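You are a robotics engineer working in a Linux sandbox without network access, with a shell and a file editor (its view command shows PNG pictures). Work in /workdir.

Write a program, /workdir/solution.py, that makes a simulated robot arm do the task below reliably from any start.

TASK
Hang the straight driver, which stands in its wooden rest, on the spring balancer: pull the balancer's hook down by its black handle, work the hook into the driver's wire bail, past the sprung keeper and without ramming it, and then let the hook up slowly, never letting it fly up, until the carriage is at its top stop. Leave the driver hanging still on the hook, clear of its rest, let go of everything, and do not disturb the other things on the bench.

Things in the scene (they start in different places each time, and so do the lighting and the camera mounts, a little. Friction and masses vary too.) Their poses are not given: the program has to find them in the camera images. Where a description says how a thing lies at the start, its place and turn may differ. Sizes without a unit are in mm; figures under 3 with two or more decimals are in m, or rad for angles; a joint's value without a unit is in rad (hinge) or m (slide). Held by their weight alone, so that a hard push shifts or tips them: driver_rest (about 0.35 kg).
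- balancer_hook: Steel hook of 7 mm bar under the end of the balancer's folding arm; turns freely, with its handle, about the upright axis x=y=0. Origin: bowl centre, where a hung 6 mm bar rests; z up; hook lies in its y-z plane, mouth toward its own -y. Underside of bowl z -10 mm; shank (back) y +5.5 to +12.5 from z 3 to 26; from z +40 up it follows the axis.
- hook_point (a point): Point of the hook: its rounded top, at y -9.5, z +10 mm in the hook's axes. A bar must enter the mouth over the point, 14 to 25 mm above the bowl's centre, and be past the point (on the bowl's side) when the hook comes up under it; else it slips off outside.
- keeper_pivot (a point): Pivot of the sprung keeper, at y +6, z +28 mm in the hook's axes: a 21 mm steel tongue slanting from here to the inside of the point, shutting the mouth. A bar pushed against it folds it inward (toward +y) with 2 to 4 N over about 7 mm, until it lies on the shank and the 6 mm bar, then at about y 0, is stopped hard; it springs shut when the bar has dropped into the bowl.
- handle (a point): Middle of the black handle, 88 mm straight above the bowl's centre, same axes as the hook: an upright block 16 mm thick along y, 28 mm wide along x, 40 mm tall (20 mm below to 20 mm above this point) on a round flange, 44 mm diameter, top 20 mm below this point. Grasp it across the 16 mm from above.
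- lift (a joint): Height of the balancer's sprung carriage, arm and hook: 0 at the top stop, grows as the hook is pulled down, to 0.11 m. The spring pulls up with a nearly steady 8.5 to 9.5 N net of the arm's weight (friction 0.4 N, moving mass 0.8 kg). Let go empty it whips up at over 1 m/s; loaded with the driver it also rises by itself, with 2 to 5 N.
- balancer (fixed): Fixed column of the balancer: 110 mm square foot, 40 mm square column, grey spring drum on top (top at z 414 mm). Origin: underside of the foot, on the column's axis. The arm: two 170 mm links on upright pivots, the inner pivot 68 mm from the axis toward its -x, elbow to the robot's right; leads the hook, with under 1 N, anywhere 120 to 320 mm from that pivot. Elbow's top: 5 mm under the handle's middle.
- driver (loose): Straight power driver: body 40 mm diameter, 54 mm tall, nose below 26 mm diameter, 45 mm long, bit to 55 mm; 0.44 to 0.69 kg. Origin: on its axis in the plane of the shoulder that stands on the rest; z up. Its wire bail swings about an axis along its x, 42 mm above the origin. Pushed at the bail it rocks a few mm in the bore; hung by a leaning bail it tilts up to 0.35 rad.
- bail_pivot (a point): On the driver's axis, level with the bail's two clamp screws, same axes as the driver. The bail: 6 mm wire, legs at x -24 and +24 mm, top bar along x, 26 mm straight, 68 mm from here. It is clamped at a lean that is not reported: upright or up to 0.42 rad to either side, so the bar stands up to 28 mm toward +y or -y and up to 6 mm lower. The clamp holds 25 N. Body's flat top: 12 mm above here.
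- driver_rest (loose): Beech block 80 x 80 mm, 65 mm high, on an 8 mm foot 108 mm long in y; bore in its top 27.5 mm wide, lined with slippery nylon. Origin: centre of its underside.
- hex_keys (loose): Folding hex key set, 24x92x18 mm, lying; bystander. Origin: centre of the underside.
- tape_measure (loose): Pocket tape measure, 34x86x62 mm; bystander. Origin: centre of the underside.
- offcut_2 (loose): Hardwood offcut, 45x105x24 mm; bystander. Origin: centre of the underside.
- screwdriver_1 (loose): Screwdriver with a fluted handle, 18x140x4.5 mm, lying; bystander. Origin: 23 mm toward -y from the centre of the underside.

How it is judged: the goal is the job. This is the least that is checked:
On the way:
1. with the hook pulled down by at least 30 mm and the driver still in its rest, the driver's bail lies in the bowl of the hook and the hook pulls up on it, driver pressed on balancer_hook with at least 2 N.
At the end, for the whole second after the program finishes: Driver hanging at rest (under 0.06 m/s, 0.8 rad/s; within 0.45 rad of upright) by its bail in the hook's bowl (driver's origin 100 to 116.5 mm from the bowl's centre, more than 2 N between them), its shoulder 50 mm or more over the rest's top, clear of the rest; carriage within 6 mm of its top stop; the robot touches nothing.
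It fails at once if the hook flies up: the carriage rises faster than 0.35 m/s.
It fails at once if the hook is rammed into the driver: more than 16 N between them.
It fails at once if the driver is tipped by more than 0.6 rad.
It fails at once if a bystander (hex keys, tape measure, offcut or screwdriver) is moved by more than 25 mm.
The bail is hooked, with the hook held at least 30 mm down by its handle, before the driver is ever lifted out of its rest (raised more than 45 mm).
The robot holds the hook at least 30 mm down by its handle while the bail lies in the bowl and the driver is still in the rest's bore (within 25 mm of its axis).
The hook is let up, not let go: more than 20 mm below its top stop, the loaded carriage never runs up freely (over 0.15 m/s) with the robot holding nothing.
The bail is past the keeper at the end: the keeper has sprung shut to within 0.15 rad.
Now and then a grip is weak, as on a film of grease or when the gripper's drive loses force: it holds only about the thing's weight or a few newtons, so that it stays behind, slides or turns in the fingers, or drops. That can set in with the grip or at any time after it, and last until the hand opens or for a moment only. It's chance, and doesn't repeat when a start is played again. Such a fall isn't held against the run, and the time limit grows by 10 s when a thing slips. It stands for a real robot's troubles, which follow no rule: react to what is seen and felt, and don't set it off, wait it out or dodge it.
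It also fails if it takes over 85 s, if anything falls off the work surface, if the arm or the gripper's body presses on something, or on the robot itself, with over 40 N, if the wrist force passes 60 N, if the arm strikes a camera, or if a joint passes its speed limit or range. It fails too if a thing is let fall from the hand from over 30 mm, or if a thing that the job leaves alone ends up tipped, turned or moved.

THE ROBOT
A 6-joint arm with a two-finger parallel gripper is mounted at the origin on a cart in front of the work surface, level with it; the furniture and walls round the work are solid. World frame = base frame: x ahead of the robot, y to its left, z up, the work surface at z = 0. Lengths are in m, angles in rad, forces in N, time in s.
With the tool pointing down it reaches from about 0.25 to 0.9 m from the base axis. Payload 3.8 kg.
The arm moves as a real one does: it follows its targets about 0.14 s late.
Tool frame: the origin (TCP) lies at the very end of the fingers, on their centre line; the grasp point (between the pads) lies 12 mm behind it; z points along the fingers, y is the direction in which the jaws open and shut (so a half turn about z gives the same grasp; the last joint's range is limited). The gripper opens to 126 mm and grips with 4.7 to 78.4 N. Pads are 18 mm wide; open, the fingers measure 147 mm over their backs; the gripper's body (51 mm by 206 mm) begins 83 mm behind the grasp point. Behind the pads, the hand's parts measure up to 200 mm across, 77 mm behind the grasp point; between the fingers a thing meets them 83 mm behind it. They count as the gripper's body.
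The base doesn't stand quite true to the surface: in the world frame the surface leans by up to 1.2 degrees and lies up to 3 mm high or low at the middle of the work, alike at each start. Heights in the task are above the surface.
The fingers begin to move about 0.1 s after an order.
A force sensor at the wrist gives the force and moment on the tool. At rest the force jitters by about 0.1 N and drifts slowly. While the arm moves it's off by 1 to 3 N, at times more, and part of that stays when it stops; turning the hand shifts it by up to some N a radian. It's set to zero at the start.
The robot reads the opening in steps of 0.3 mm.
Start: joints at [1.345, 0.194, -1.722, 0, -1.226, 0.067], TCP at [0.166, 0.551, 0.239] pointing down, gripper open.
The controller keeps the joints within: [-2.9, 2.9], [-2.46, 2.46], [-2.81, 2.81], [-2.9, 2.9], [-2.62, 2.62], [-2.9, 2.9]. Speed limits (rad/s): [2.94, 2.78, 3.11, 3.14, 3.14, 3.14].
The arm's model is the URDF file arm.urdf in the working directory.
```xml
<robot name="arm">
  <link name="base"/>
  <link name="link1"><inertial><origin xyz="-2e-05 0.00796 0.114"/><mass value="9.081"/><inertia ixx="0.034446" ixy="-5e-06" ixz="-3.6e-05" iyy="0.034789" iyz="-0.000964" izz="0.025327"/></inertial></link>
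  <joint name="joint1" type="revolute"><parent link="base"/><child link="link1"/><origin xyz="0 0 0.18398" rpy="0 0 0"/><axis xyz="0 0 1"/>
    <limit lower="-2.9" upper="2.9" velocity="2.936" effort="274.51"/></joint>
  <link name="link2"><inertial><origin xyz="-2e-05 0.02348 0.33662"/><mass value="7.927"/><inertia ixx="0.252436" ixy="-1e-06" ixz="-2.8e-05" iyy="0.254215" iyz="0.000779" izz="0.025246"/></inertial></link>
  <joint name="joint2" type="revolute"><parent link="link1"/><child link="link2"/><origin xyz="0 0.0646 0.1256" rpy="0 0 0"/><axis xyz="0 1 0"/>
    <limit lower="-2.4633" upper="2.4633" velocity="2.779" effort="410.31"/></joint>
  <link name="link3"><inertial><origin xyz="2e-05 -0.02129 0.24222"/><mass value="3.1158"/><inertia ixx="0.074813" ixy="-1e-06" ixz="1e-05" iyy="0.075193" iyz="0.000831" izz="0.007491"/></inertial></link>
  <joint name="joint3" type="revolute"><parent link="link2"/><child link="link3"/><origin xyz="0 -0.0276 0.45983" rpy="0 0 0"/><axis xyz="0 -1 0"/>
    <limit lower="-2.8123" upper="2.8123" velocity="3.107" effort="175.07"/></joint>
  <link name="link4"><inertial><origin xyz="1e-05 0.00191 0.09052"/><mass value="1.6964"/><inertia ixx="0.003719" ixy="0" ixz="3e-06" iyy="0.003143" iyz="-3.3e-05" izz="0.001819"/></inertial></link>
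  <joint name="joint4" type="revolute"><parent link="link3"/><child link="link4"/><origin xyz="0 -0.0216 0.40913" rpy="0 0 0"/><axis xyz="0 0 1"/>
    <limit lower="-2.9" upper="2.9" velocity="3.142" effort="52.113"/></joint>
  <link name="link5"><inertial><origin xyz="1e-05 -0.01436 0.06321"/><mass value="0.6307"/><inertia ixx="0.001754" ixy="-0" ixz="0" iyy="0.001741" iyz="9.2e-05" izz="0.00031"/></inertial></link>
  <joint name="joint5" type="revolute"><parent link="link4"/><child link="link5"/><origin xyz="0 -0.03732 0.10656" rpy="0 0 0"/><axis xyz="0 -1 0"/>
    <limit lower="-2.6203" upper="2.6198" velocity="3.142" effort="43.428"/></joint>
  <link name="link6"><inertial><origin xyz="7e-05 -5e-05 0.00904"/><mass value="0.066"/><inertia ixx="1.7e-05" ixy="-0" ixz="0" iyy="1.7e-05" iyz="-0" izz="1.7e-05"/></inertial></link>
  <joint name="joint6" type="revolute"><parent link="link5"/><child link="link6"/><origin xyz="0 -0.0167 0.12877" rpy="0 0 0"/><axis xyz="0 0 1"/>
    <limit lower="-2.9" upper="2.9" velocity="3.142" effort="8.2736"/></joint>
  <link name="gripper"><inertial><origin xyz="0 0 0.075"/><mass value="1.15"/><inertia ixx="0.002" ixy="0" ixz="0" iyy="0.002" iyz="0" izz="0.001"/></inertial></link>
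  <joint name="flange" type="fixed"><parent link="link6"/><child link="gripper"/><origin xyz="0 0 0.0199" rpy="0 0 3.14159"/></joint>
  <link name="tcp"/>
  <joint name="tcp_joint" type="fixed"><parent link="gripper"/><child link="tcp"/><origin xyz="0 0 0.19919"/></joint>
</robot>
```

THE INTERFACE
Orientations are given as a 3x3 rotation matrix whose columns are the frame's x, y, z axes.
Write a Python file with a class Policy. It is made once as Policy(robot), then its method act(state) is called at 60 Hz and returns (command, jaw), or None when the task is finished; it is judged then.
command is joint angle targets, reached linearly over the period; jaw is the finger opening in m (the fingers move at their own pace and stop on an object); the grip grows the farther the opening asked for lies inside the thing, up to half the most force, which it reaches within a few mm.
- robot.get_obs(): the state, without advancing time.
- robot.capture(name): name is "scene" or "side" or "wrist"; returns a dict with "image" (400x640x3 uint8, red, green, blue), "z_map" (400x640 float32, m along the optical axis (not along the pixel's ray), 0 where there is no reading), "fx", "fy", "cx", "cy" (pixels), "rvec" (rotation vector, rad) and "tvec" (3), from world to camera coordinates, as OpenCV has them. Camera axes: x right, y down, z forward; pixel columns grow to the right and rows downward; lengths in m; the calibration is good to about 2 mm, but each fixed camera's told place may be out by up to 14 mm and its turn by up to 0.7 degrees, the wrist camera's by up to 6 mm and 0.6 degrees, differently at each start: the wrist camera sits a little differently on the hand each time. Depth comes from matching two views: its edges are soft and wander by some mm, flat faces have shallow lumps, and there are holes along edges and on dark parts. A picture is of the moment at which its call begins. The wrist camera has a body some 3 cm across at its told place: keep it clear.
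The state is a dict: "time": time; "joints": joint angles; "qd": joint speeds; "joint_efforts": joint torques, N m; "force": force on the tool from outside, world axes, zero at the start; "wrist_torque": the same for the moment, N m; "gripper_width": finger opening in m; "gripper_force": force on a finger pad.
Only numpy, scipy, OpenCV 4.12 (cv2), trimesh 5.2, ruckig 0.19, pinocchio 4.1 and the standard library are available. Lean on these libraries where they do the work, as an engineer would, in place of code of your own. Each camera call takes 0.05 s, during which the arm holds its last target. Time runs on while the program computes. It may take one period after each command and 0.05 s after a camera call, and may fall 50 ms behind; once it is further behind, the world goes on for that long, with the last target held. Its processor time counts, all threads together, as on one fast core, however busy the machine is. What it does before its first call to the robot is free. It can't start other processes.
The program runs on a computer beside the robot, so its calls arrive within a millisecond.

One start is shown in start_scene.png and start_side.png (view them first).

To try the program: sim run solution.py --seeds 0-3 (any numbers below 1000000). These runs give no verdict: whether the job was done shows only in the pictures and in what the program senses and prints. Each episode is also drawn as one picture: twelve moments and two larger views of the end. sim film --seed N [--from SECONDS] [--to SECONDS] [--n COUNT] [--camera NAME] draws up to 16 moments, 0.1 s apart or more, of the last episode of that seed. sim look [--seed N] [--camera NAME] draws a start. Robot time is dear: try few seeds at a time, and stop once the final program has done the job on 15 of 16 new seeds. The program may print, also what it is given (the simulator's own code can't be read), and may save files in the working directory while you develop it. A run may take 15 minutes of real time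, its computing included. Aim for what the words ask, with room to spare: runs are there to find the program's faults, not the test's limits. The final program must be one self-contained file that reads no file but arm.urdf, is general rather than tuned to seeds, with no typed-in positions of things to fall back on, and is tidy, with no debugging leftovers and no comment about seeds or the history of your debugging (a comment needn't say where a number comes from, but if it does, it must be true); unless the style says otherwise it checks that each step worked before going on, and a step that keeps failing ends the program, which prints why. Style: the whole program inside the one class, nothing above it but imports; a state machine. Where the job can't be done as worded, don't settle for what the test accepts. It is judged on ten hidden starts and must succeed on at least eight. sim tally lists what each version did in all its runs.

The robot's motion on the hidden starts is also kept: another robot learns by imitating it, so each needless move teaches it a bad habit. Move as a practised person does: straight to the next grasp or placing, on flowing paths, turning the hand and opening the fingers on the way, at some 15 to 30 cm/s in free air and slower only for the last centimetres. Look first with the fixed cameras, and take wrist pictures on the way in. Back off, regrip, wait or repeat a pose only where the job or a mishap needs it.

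View /workdir/start_scene.png

View /workdir/start_side.png

```bash
cd /workdir; ls -la; sim --help; cat arm.urdf | head -5; nproc; python -c "import matplotlib; print(matplotlib.__version__)"; which python python3
```

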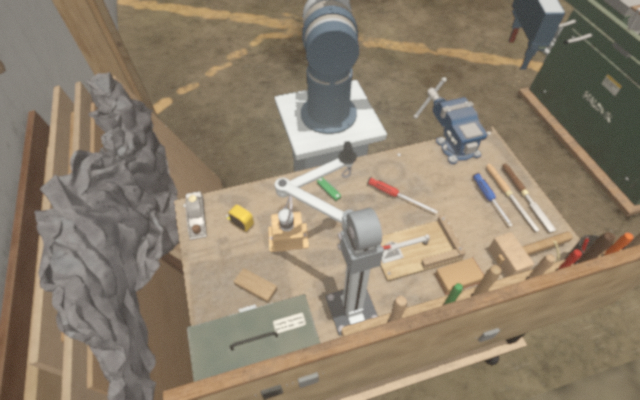

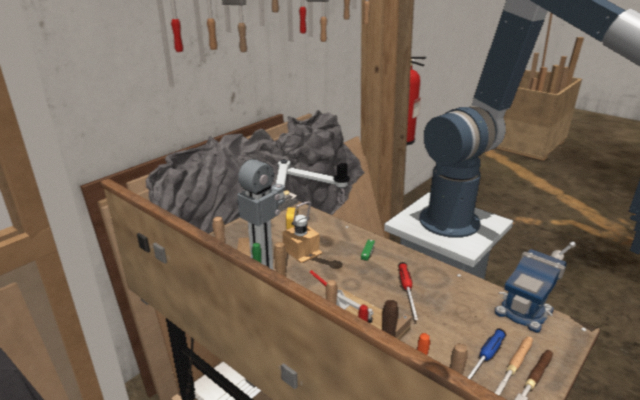

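```text
total 760
drwxr-xr-x  3 agent agent   4096 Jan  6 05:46 .
drwxr-xr-x 23 root  root    4096 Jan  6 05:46 ..
-rw-r--r--  1 agent agent   3054 Jan  1  1970 arm.urdf
drwxr-xr-x  2 agent agent   4096 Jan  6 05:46 pics
-rw-r--r--  1 agent agent 373177 Jan  1  1970 start_scene.png
-rw-r--r--  1 agent agent 382648 Jan  1  1970 start_side.png
usage: sim [-h] {run,look,film,tally} ...

positional arguments:
  {run,look,film,tally}

options:
  -h, --help            show this help message and exit
<robot name="arm">
  <link name="base"/>
  <link name="link1"><inertial><origin xyz="-2e-05 0.00796 0.114"/><mass value="9.081"/><inertia ixx="0.034446" ixy="-5e-06" ixz="-3.6e-05" iyy="0.034789" iyz="-0.000964" izz="0.025327"/></inertial></link>
  <joint name="joint1" type="revolute"><parent link="base"/><child link="link1"/><origin xyz="0 0 0.18398" rpy="0 0 0"/><axis xyz="0 0 1"/>
    <limit lower="-2.9" upper="2.9" velocity="2.936" effort="274.51"/></joint>
4
/bin/python
/bin/python3
Traceback (most recent call last):
  File "<string>", line 1, in <module>
    import matplotlib; print(matplotlib.__version__)
    ^^^^^^^^^^^^^^^^^
ModuleNotFoundError: No module named 'matplotlib'
```

```bash
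cd /workdir; sim run --help; sim look --help; sim film --help; sim tally --help; ls pics; python -c "import sys; print(sys.version)"; pip list 2>/dev/null
```

```text
usage: sim run [-h] [--seeds SEEDS] [--film] program

positional arguments:
  program

options:
  -h, --help     show this help message and exit
  --seeds SEEDS
  --film
usage: sim look [-h] [--seed SEED] [--camera CAMERA]

options:
  -h, --help       show this help message and exit
  --seed SEED
  --camera CAMERA
usage: sim film [-h] [--seed SEED] [--from START] [--to STOP] [--n N]
                [--camera CAMERA]

options:
  -h, --help       show this help message and exit
  --seed SEED
  --from START
  --to STOP
  --n N
  --camera CAMERA
usage: sim tally [-h] [program]

positional arguments:
  program

options:
  -h, --help  show this help message and exit
3.13.15 (main, Aug  5 2026, 12:25:43) [GCC 15.3.0]
```

```bash
cd /workdir; mkdir -p data; cat > grab.py <<'E'
import numpy as np, pickle, time, os
class Policy:
    def __init__(s, robot):
        s.r=robot
    def act(s, st):
        d={n:s.r.capture(n) for n in ("scene","side","wrist")}
        d['st']=st
        k=len([f for f in os.listdir('data') if f.startswith('start')])
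        pickle.dump(d,open(f'data/start{k}.pkl','wb'))
        print(k,st)
        for n in ("scene","side","wrist"): print(n,{a:b for a,b in d[n].items() if a not in('image','z_map')})
        return None
E
time sim run grab.py --seeds 0-5; ls data pics
```

```text
seed 0: ran (1.45 s)
  peaks (forces smoothed over 0.04 s; joint_speed as a share of its limit): {'wrist_N': 0.07, 'joint_speed': 0.0}
  printed:
    3 {'time': 0.0, 'joints': array([ 1.34519377e+00,  1.94211442e-01, -1.72330271e+00,  7.47703304e-05,
           -1.22570008e+00,  6.71940827e-02]), 'qd': array([ 8.25404216e-04, -5.98908740e-06,  9.12907491e-03, -5.98707416e-04,
            2.09017251e-04, -1.74308077e-04]), 'joint_efforts': array([ 2.36241201e-01, -5.10517477e+01,  3.42804130e+01, -8.61949543e-01,
           -2.51568060e-03,  1.51892739e-03]), 'force': array([0., 0., 0.]), 'wrist_torque': array([-3.60222632e-05, -5.06844752e-04,  3.06595662e-04]), 'gripper_force': 0.0, 'gripper_width': 0.126}
    scene {'fx': 434.11083525523856, 'fy': 434.11083525523856, 'cx': 318.8794332209066, 'cy': 199.27955951460768, 'rvec': array([ 2.08994234,  1.45712298, -0.51901847]), 'tvec': array([ 0.01013248, -0.26460134,  1.53831136])}
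    side {'fx': 493.2436067553321, 'fy': 493.2436067553321, 'cx': 308.08946513527314, 'cy': 204.48478679409263, 'rvec': array([ 0.99820079,  2.20486376, -1.27966977]), 'tvec': array([0.45999413, 0.04781141, 1.62248798])}
    wrist {'fx': 311.1288570812982, 'fy': 311.1288570812982, 'cx': 322.161956029452, 'cy': 200.96572314033003, 'rvec': array([-2.85038904,  0.41822989,  0.05650701]), 'tvec': array([0.0010728 , 0.52132579, 0.5736137 ])}
seed 1: ran (1.45 s)
  peaks (forces smoothed over 0.04 s; joint_speed as a share of its limit): {'wrist_N': 0.07, 'joint_speed': 0.0}
  printed:
    2 {'time': 0.0, 'joints': array([ 1.34519660e+00,  1.94214035e-01, -1.72330665e+00,  7.19537344e-05,
           -1.22569928e+00,  6.72015673e-02]), 'qd': array([-1.66081432e-04,  6.92939146e-04,  9.34054170e-03, -6.16574679e-05,
            2.96801232e-03,  1.07671912e-03]), 'joint_efforts': array([ 2.37062265e-01, -5.10567127e+01,  3.42822870e+01, -8.61387254e-01,
            1.66828187e-03,  3.53031111e-03]), 'force': array([0., 0., 0.]), 'wrist_torque': array([0.00587462, 0.00391619, 0.00221362]), 'gripper_force': 0.0, 'gripper_width': 0.126}
    scene {'fx': 434.11083525523856, 'fy': 434.11083525523856, 'cx': 318.8794332209066, 'cy': 199.27955951460768, 'rvec': array([ 2.10457219,  1.47859718, -0.4822174 ]), 'tvec': array([-0.0302075 , -0.32497439,  1.53202186])}
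    side {'fx': 493.2436067553321, 'fy': 493.2436067553321, 'cx': 308.08946513527314, 'cy': 204.48478679409263, 'rvec': array([ 1.01259259,  2.21279989, -1.26376053]), 'tvec': array([0.46138813, 0.03347593, 1.65129879])}
    wrist {'fx': 311.1288570812982, 'fy': 311.1288570812982, 'cx': 322.161956029452, 'cy': 200.96572314033003, 'rvec': array([-2.85038904,  0.41822989,  0.05650701]), 'tvec': array([0.00106619, 0.52132693, 0.57360644])}
seed 2: ran (1.45 s)
  peaks (forces smoothed over 0.04 s; joint_speed as a share of its limit): {'wrist_N': 0.07, 'joint_speed': 0.0}
  printed:
    1 {'time': 0.0, 'joints': array([ 1.34520041e+00,  1.94214132e-01, -1.72330483e+00,  7.45064588e-05,
           -1.22570236e+00,  6.72038374e-02]), 'qd': array([-0.00034488, -0.00020223,  0.01147665,  0.00051532,  0.00227328,
           -0.00122857]), 'joint_efforts': array([ 2.36254802e-01, -5.10600502e+01,  3.42802651e+01, -8.62025023e-01,
           -2.17212115e-03, -2.72295294e-03]), 'force': array([0., 0., 0.]), 'wrist_torque': array([-9.01820650e-05,  8.53453777e-04,  6.43583905e-04]), 'gripper_force': 0.0, 'gripper_width': 0.126}
    scene {'fx': 434.11083525523856, 'fy': 434.11083525523856, 'cx': 318.8794332209066, 'cy': 199.27955951460768, 'rvec': array([ 2.07998357,  1.50513207, -0.48508679]), 'tvec': array([ 0.01262663, -0.29763697,  1.52590471])}
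    side {'fx': 493.2436067553321, 'fy': 493.2436067553321, 'cx': 308.08946513527314, 'cy': 204.48478679409263, 'rvec': array([ 1.03811154,  2.213212  , -1.25486149]), 'tvec': array([0.4557966 , 0.00305664, 1.65728558])}
    wrist {'fx': 311.1288570812982, 'fy': 311.1288570812982, 'cx': 322.161956029452, 'cy': 200.96572314033003, 'rvec': array([-2.85038904,  0.41822989,  0.05650701]), 'tvec': array([0.0010591 , 0.52134074, 0.57360103])}
seed 3: ran (1.45 s)
  peaks (forces smoothed over 0.04 s; joint_speed as a share of its limit): {'wrist_N': 0.07, 'joint_speed': 0.0}
  printed:
    0 {'time': 0.0, 'joints': array([ 1.34519766e+00,  1.94213623e-01, -1.72330766e+00,  7.41848903e-05,
           -1.22569547e+00,  6.72000763e-02]), 'qd': array([-0.000581  ,  0.00115656,  0.0107218 ,  0.00080073,  0.00112128,
           -0.00089187]), 'joint_efforts': array([ 2.33085827e-01, -5.10656575e+01,  3.42794121e+01, -8.57777210e-01,
           -3.85424712e-04, -5.38551779e-04]), 'force': array([0., 0., 0.]), 'wrist_torque': array([-0.00462476,  0.00072436,  0.00352557]), 'gripper_force': 0.0, 'gripper_width': 0.126}
    scene {'fx': 434.11083525523856, 'fy': 434.11083525523856, 'cx': 318.8794332209066, 'cy': 199.27955951460768, 'rvec': array([ 2.08025246,  1.49100144, -0.49219378]), 'tvec': array([-0.00932503, -0.28679217,  1.5365749 ])}
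    side {'fx': 493.2436067553321, 'fy': 493.2436067553321, 'cx': 308.08946513527314, 'cy': 204.48478679409263, 'rvec': array([ 0.99051781,  2.22698232, -1.23920461]), 'tvec': array([0.44353403, 0.02464863, 1.63882457])}
    wrist {'fx': 311.1288570812982, 'fy': 311.1288570812982, 'cx': 322.161956029452, 'cy': 200.96572314033003, 'rvec': array([-2.85038904,  0.41822989,  0.05650701]), 'tvec': array([0.00106889, 0.52132905, 0.57360994])}
seed 4: ran (1.45 s)
  peaks (forces smoothed over 0.04 s; joint_speed as a share of its limit): {'wrist_N': 0.07, 'joint_speed': 0.0}
  printed:
    4 {'time': 0.0, 'joints': array([ 1.34519727e+00,  1.94214154e-01, -1.72330563e+00,  7.64537993e-05,
           -1.22569869e+00,  6.71998834e-02]), 'qd': array([-4.82651971e-05,  7.79709906e-04,  1.01570729e-02, -6.41974597e-04,
            7.42764478e-04,  1.66746394e-04]), 'joint_efforts': array([ 2.35594492e-01, -5.10629879e+01,  3.42793951e+01, -8.60523535e-01,
           -5.55822275e-03, -2.06750776e-03]), 'force': array([0., 0., 0.]), 'wrist_torque': array([ 0.0008204 , -0.00153441,  0.00718031]), 'gripper_force': 0.0, 'gripper_width': 0.126}
    scene {'fx': 434.11083525523856, 'fy': 434.11083525523856, 'cx': 318.8794332209066, 'cy': 199.27955951460768, 'rvec': array([ 2.08417201,  1.52738931, -0.50029348]), 'tvec': array([ 0.02023118, -0.30684028,  1.54703942])}
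    side {'fx': 493.2436067553321, 'fy': 493.2436067553321, 'cx': 308.08946513527314, 'cy': 204.48478679409263, 'rvec': array([ 0.93544786,  2.23649612, -1.25789255]), 'tvec': array([0.48363428, 0.0705009 , 1.6342952 ])}
    wrist {'fx': 311.1288570812982, 'fy': 311.1288570812982, 'cx': 322.161956029452, 'cy': 200.96572314033003, 'rvec': array([-2.85038904,  0.41822989,  0.05650701]), 'tvec': array([0.00106569, 0.52132343, 0.57360515])}
seed 5: ran (1.45 s)
  peaks (forces smoothed over 0.04 s; joint_speed as a share of its limit): {'wrist_N': 0.07, 'joint_speed': 0.0}
  printed:
    5 {'time': 0.0, 'joints': array([ 1.34519788e+00,  1.94211154e-01, -1.72330637e+00,  6.98697414e-05,
           -1.22569815e+00,  6.71963279e-02]), 'qd': array([ 0.00049803,  0.00195336,  0.00986589, -0.00128167,  0.00184641,
           -0.00019685]), 'joint_efforts': array([ 2.35969008e-01, -5.10699273e+01,  3.42756028e+01, -8.58778415e-01,
           -6.57443603e-03,  1.76716091e-03]), 'force': array([0., 0., 0.]), 'wrist_torque': array([-0.00691026, -0.00243042, -0.00058954]), 'gripper_force': 0.0, 'gripper_width': 0.126}
    scene {'fx': 434.11083525523856, 'fy': 434.11083525523856, 'cx': 318.8794332209066, 'cy': 199.27955951460768, 'rvec': array([ 2.10630479,  1.47250806, -0.51204323]), 'tvec': array([-0.01512628, -0.297547  ,  1.53036238])}
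    side {'fx': 493.2436067553321, 'fy': 493.2436067553321, 'cx': 308.08946513527314, 'cy': 204.48478679409263, 'rvec': array([ 1.05222838,  2.19092035, -1.25190975]), 'tvec': array([0.43371142, 0.01123068, 1.6555492 ])}
    wrist {'fx': 311.1288570812982, 'fy': 311.1288570812982, 'cx': 322.161956029452, 'cy': 200.96572314033003, 'rvec': array([-2.85038904,  0.41822989,  0.05650701]), 'tvec': array([0.00106336, 0.52134005, 0.57360579])}
6 run
data:
start0.pkl
start1.pkl
start2.pkl
start3.pkl
start4.pkl
start5.pkl

pics:

real	0m17.272s
user	0m0.045s
sys	0m0.000s
```

```bash
cd /workdir; cat > util.py <<'E'
import numpy as np, pickle, cv2
def cloud(c):
    z=c['z_map']; v,u=np.mgrid[:z.shape[0],:z.shape[1]]
    P=np.stack([(u-c['cx'])/c['fx']*z,(v-c['cy'])/c['fy']*z,z],-1)
    R=cv2.Rodrigues(np.array(c['rvec'],float))[0]
    return (P-c['tvec'])@R, z>0
def campos(c):
    R=cv2.Rodrigues(np.array(c['rvec'],float))[0]; return -R.T@c['tvec'],R
def proj(c,P):
    R=cv2.Rodrigues(np.array(c['rvec'],float))[0]; Q=np.asarray(P)@R.T+c['tvec']
    return np.stack([Q[...,0]/Q[...,2]*c['fx']+c['cx'],Q[...,1]/Q[...,2]*c['fy']+c['cy']],-1)
def hmap(c,lo=0,hi=.45):
    P,m=cloud(c); h=np.clip((P[...,2]-lo)/(hi-lo),0,1)
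    im=cv2.applyColorMap((h*255).astype(np.uint8),cv2.COLORMAP_TURBO); im[~m]=0; return im
def save(p,im): cv2.imwrite(p,im)
def bgr(c): return c['image'][...,::-1].copy()
E
python - <<'E'
from util import *
rows=[];rows2=[]
for k in range(6):
    d=pickle.load(open(f'data/start{k}.pkl','rb'))
    if k==0:
        for n in('scene','side','wrist'): print(n,campos(d[n]))
    c=d['scene']; f=lambda im:cv2.resize(im[110:330,190:450],None,fx=2,fy=2,interpolation=cv2.INTER_CUBIC)
    rows.append(np.hstack([f(bgr(c)),f(hmap(c))]))
    c=d['side']; f=lambda im:cv2.resize(im[120:300,200:440],None,fx=2.2,fy=2.2,interpolation=cv2.INTER_CUBIC)
    rows2.append(np.hstack([f(bgr(c)),f(hmap(c))]))
save('pics/a.png',np.hstack([np.vstack(rows[:3]),np.vstack(rows[3:])]))
save('pics/b.png',np.hstack([np.vstack(rows2[:3]),np.vstack(rows2[3:])]))
save('pics/c.png',np.hstack([bgr(d['wrist']),hmap(d['wrist'],-.8,.4)]))
E
```

View /workdir/pics/a.png

View /workdir/pics/b.png

View /workdir/pics/c.png

```text
scene (array([ 1.09820453, -0.38007943,  1.04541168]), array([[ 0.32489827,  0.94567984,  0.01143447],
       [ 0.75301942, -0.25135508, -0.60809734],
       [-0.57219128,  0.20618016, -0.79378012]]))
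side (array([1.33096682, 0.58580087, 0.87660745]), array([[-0.66645359,  0.74550646,  0.00772895],
       [ 0.38641915,  0.35427214, -0.85157002],
       [-0.6375891 , -0.56454528, -0.52418391]]))
wrist (array([0.18682768, 0.62523519, 0.4183179 ]), array([[ 9.57818421e-01, -2.87372948e-01, -8.13257137e-04],
       [-2.77285049e-01, -9.24931174e-01,  2.60029469e-01],
       [-7.54776420e-02, -2.48835511e-01, -9.65600339e-01]]))
```

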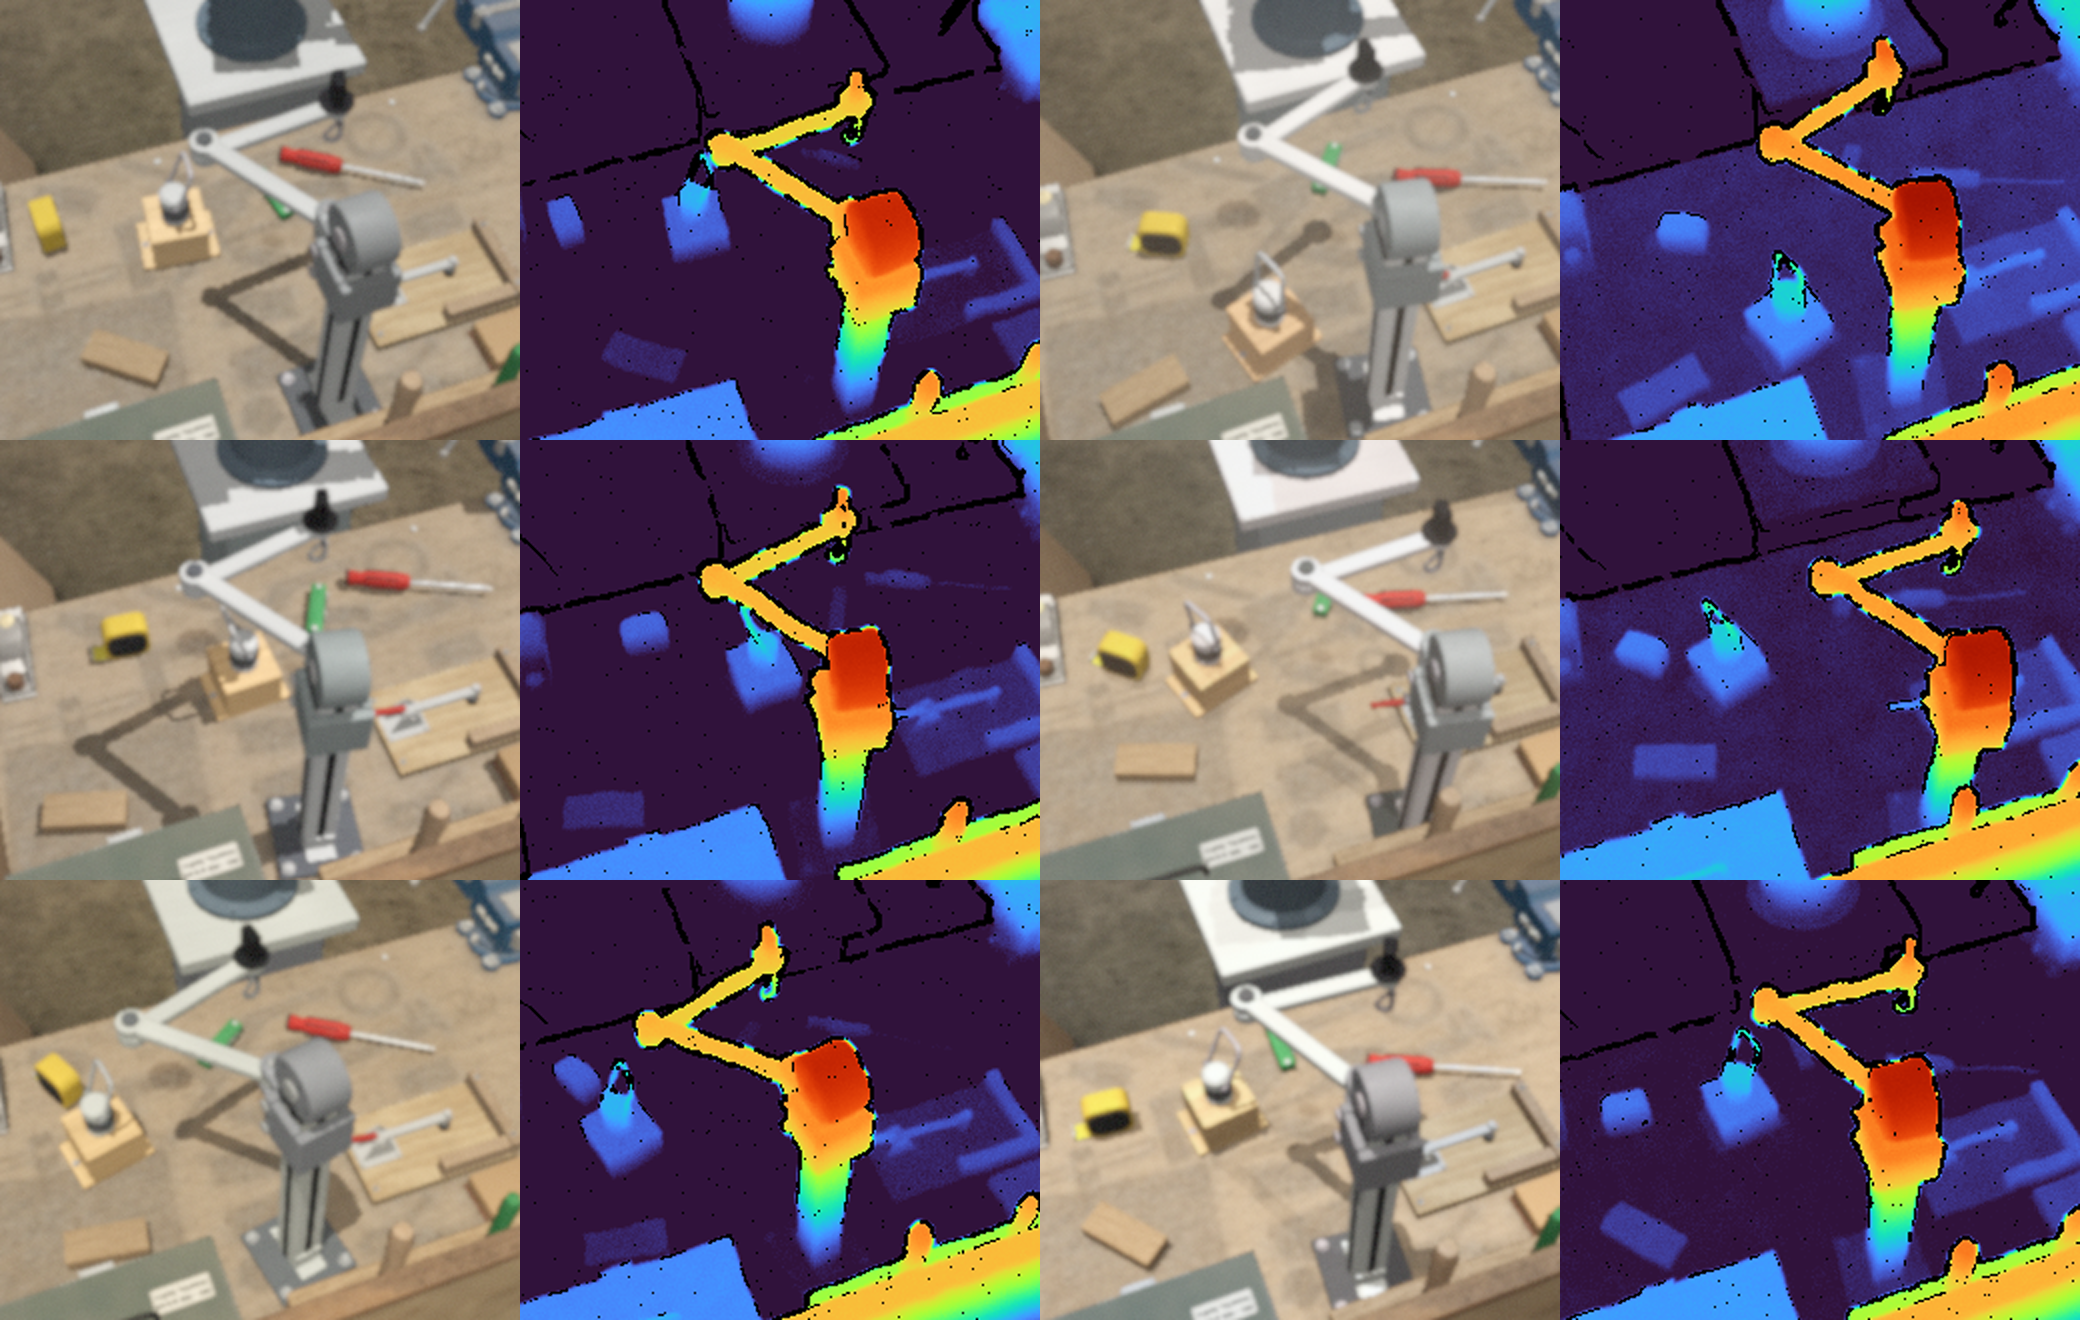

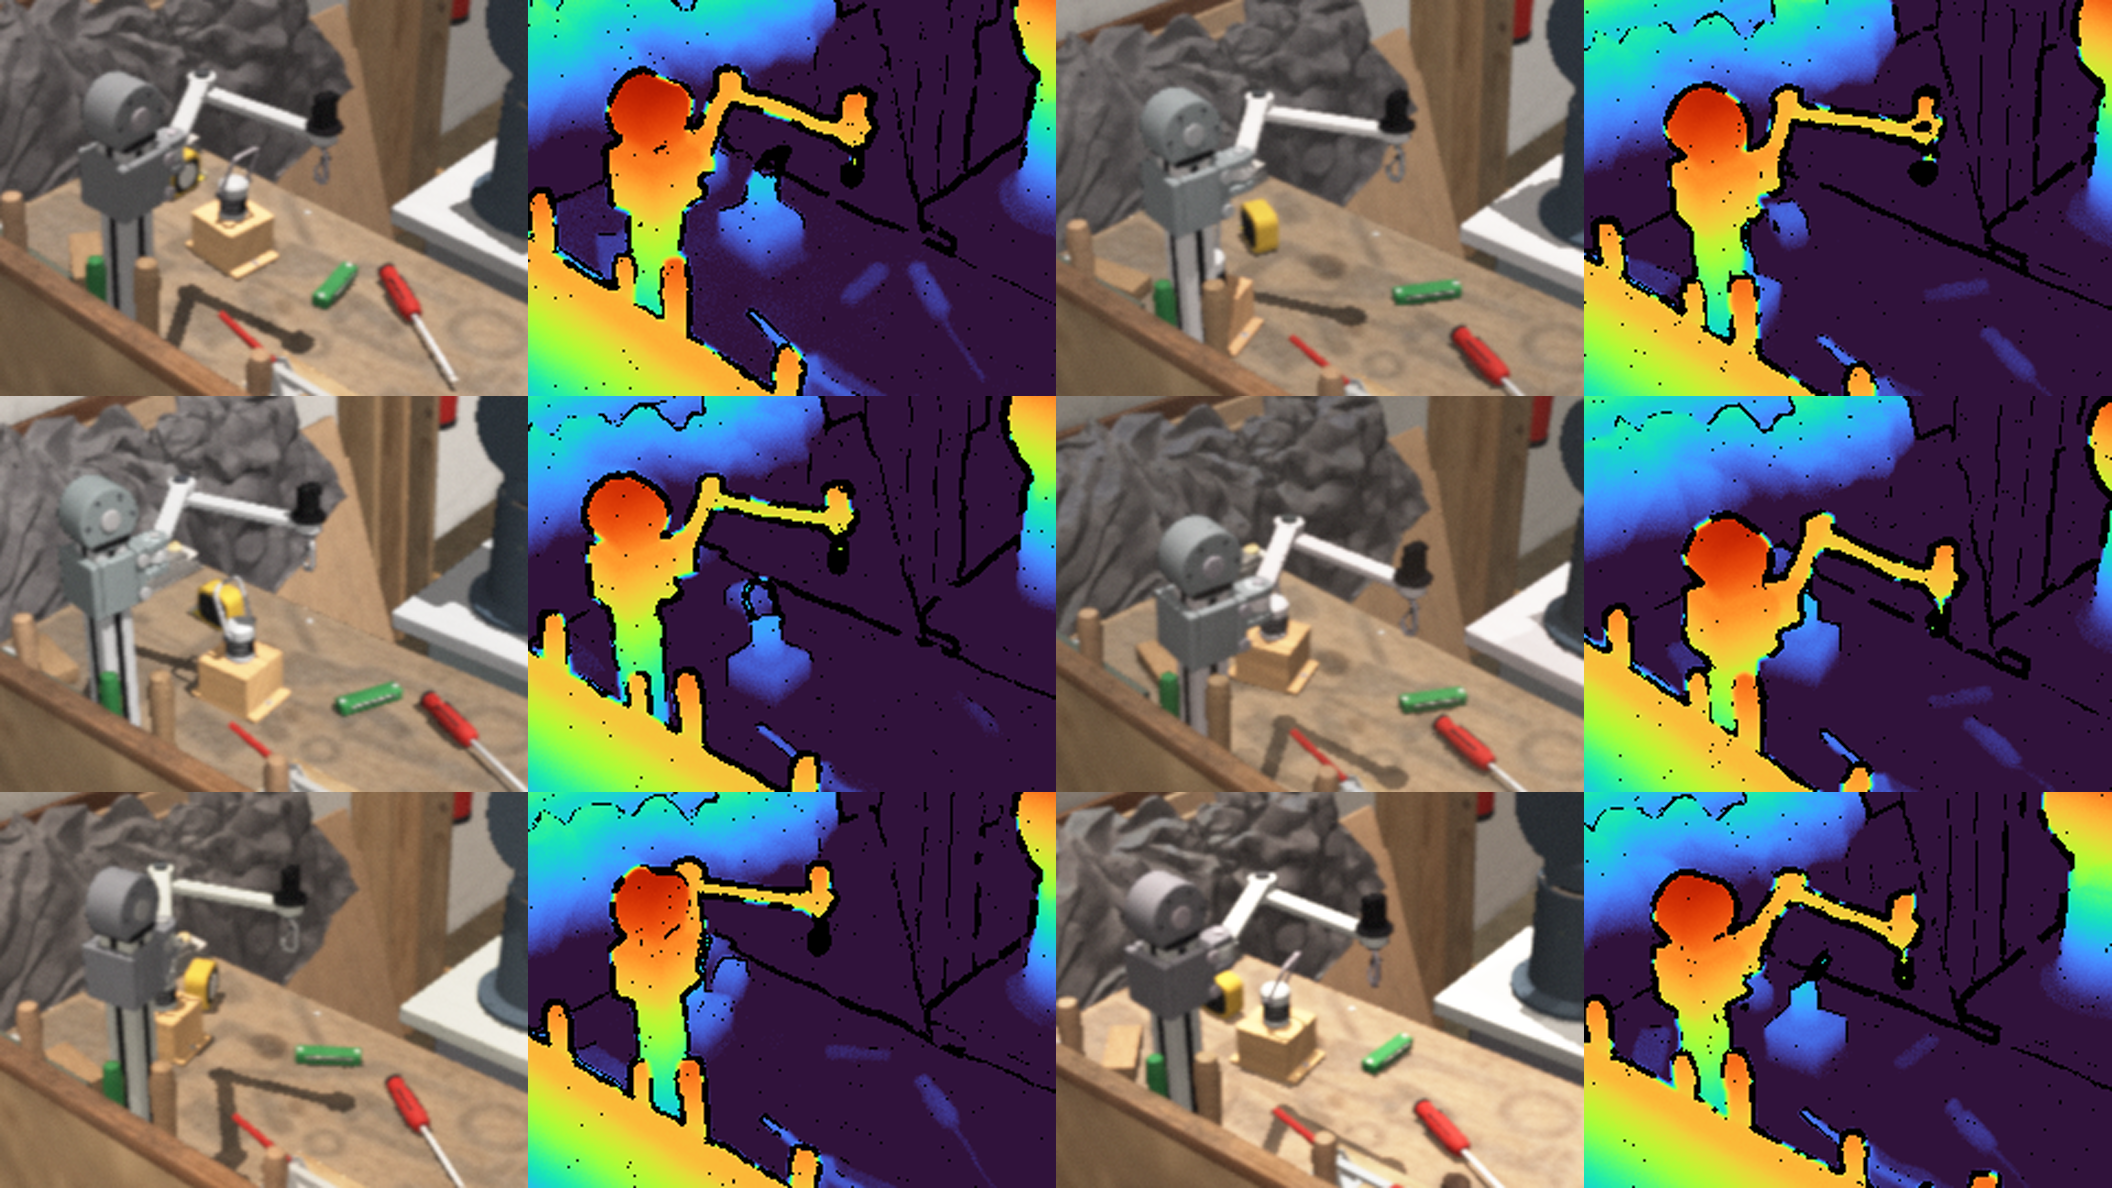

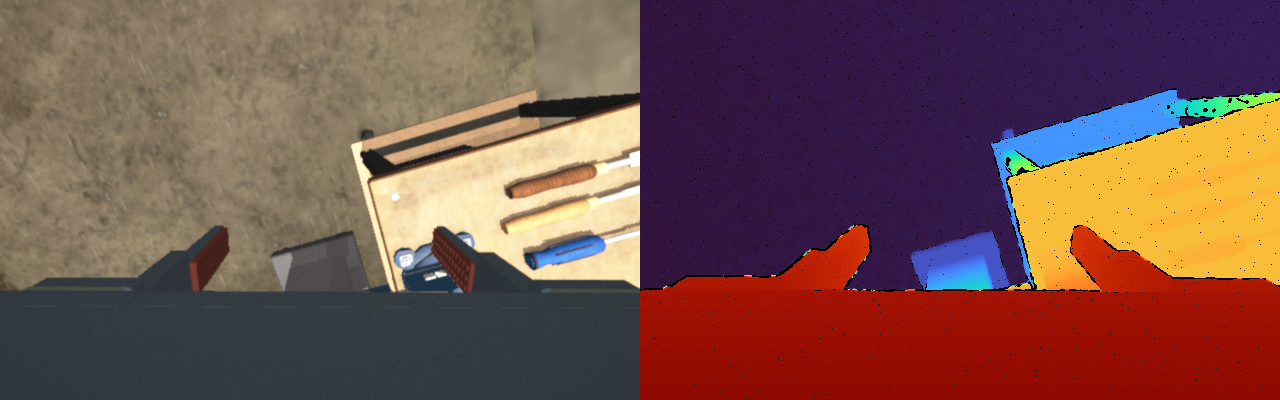

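```bash
cd /workdir; python - <<'E'
from util import *
import pinocchio as pin
m=pin.buildModelFromUrdf('arm.urdf');D=m.createData()
d=pickle.load(open(f'data/start0.pkl','rb'))
pin.framesForwardKinematics(m,D,d['st']['joints']);T=D.oMf[m.getFrameId('tcp')]
print(T); p,R=campos(d['wrist']); print('cam in tool',T.rotation.T@(p-T.translation)); print(T.rotation.T@R.T)
ims=[]
for k in range(6):
    d=pickle.load(open(f'data/start{k}.pkl','rb'))
    im=np.zeros((650,700,3),np.uint8)
    for n in('side','scene'):
        P,ok=cloud(d[n]);P=P[ok]; P=P[P[:,2]<.6]; P=P[np.argsort(P[:,2])]
        u=((.35-P[:,1])*1000).astype(int);v=((.9-P[:,0])*1000).astype(int)
        s=(u>=0)&(u<699)&(v>=0)&(v<649)&(P[:,2]>.015)
        col=cv2.applyColorMap((np.clip(P[s,2]/.45,0,1)*255).astype(np.uint8)[:,None],cv2.COLORMAP_TURBO)[:,0]
        if n=='side': col=col//2
        for a in(0,1):
            for b in (0,1): im[v[s]+a,u[s]+b]=col
    for x in np.arange(.3,.9,.1): cv2.line(im,(0,int((.9-x)*1000)),(700,int((.9-x)*1000)),(70,70,70)); cv2.putText(im,f'{x:.1f}',(0,int((.9-x)*1000)),0,.4,(255,255,255))
    for y in np.arange(-.3,.35,.1): cv2.line(im,(int((.35-y)*1000),0),(int((.35-y)*1000),650),(70,70,70));cv2.putText(im,f'{y:.1f}',(int((.35-y)*1000),645),0,.4,(255,255,255))
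    ims.append(im)
save('pics/a.png',np.vstack([np.hstack(ims[:3]),np.hstack(ims[3:])]))
E
```

View /workdir/pics/a.png

```text
  R =
    0.288654     0.957433 -0.000431337
    0.957432    -0.288654  -0.00156733
 -0.00162512  3.94407e-05    -0.999999
  p = 0.165832 0.550023  0.23766

cam in tool [ 0.07777778 -0.00160169 -0.18078435]
[[ 1.33952907e-03 -9.66020815e-01 -2.58460811e-01]
 [ 9.99998741e-01  1.51384065e-03 -4.75407446e-04]
 [ 8.50521970e-04 -2.58459849e-01  9.66021627e-01]]
```

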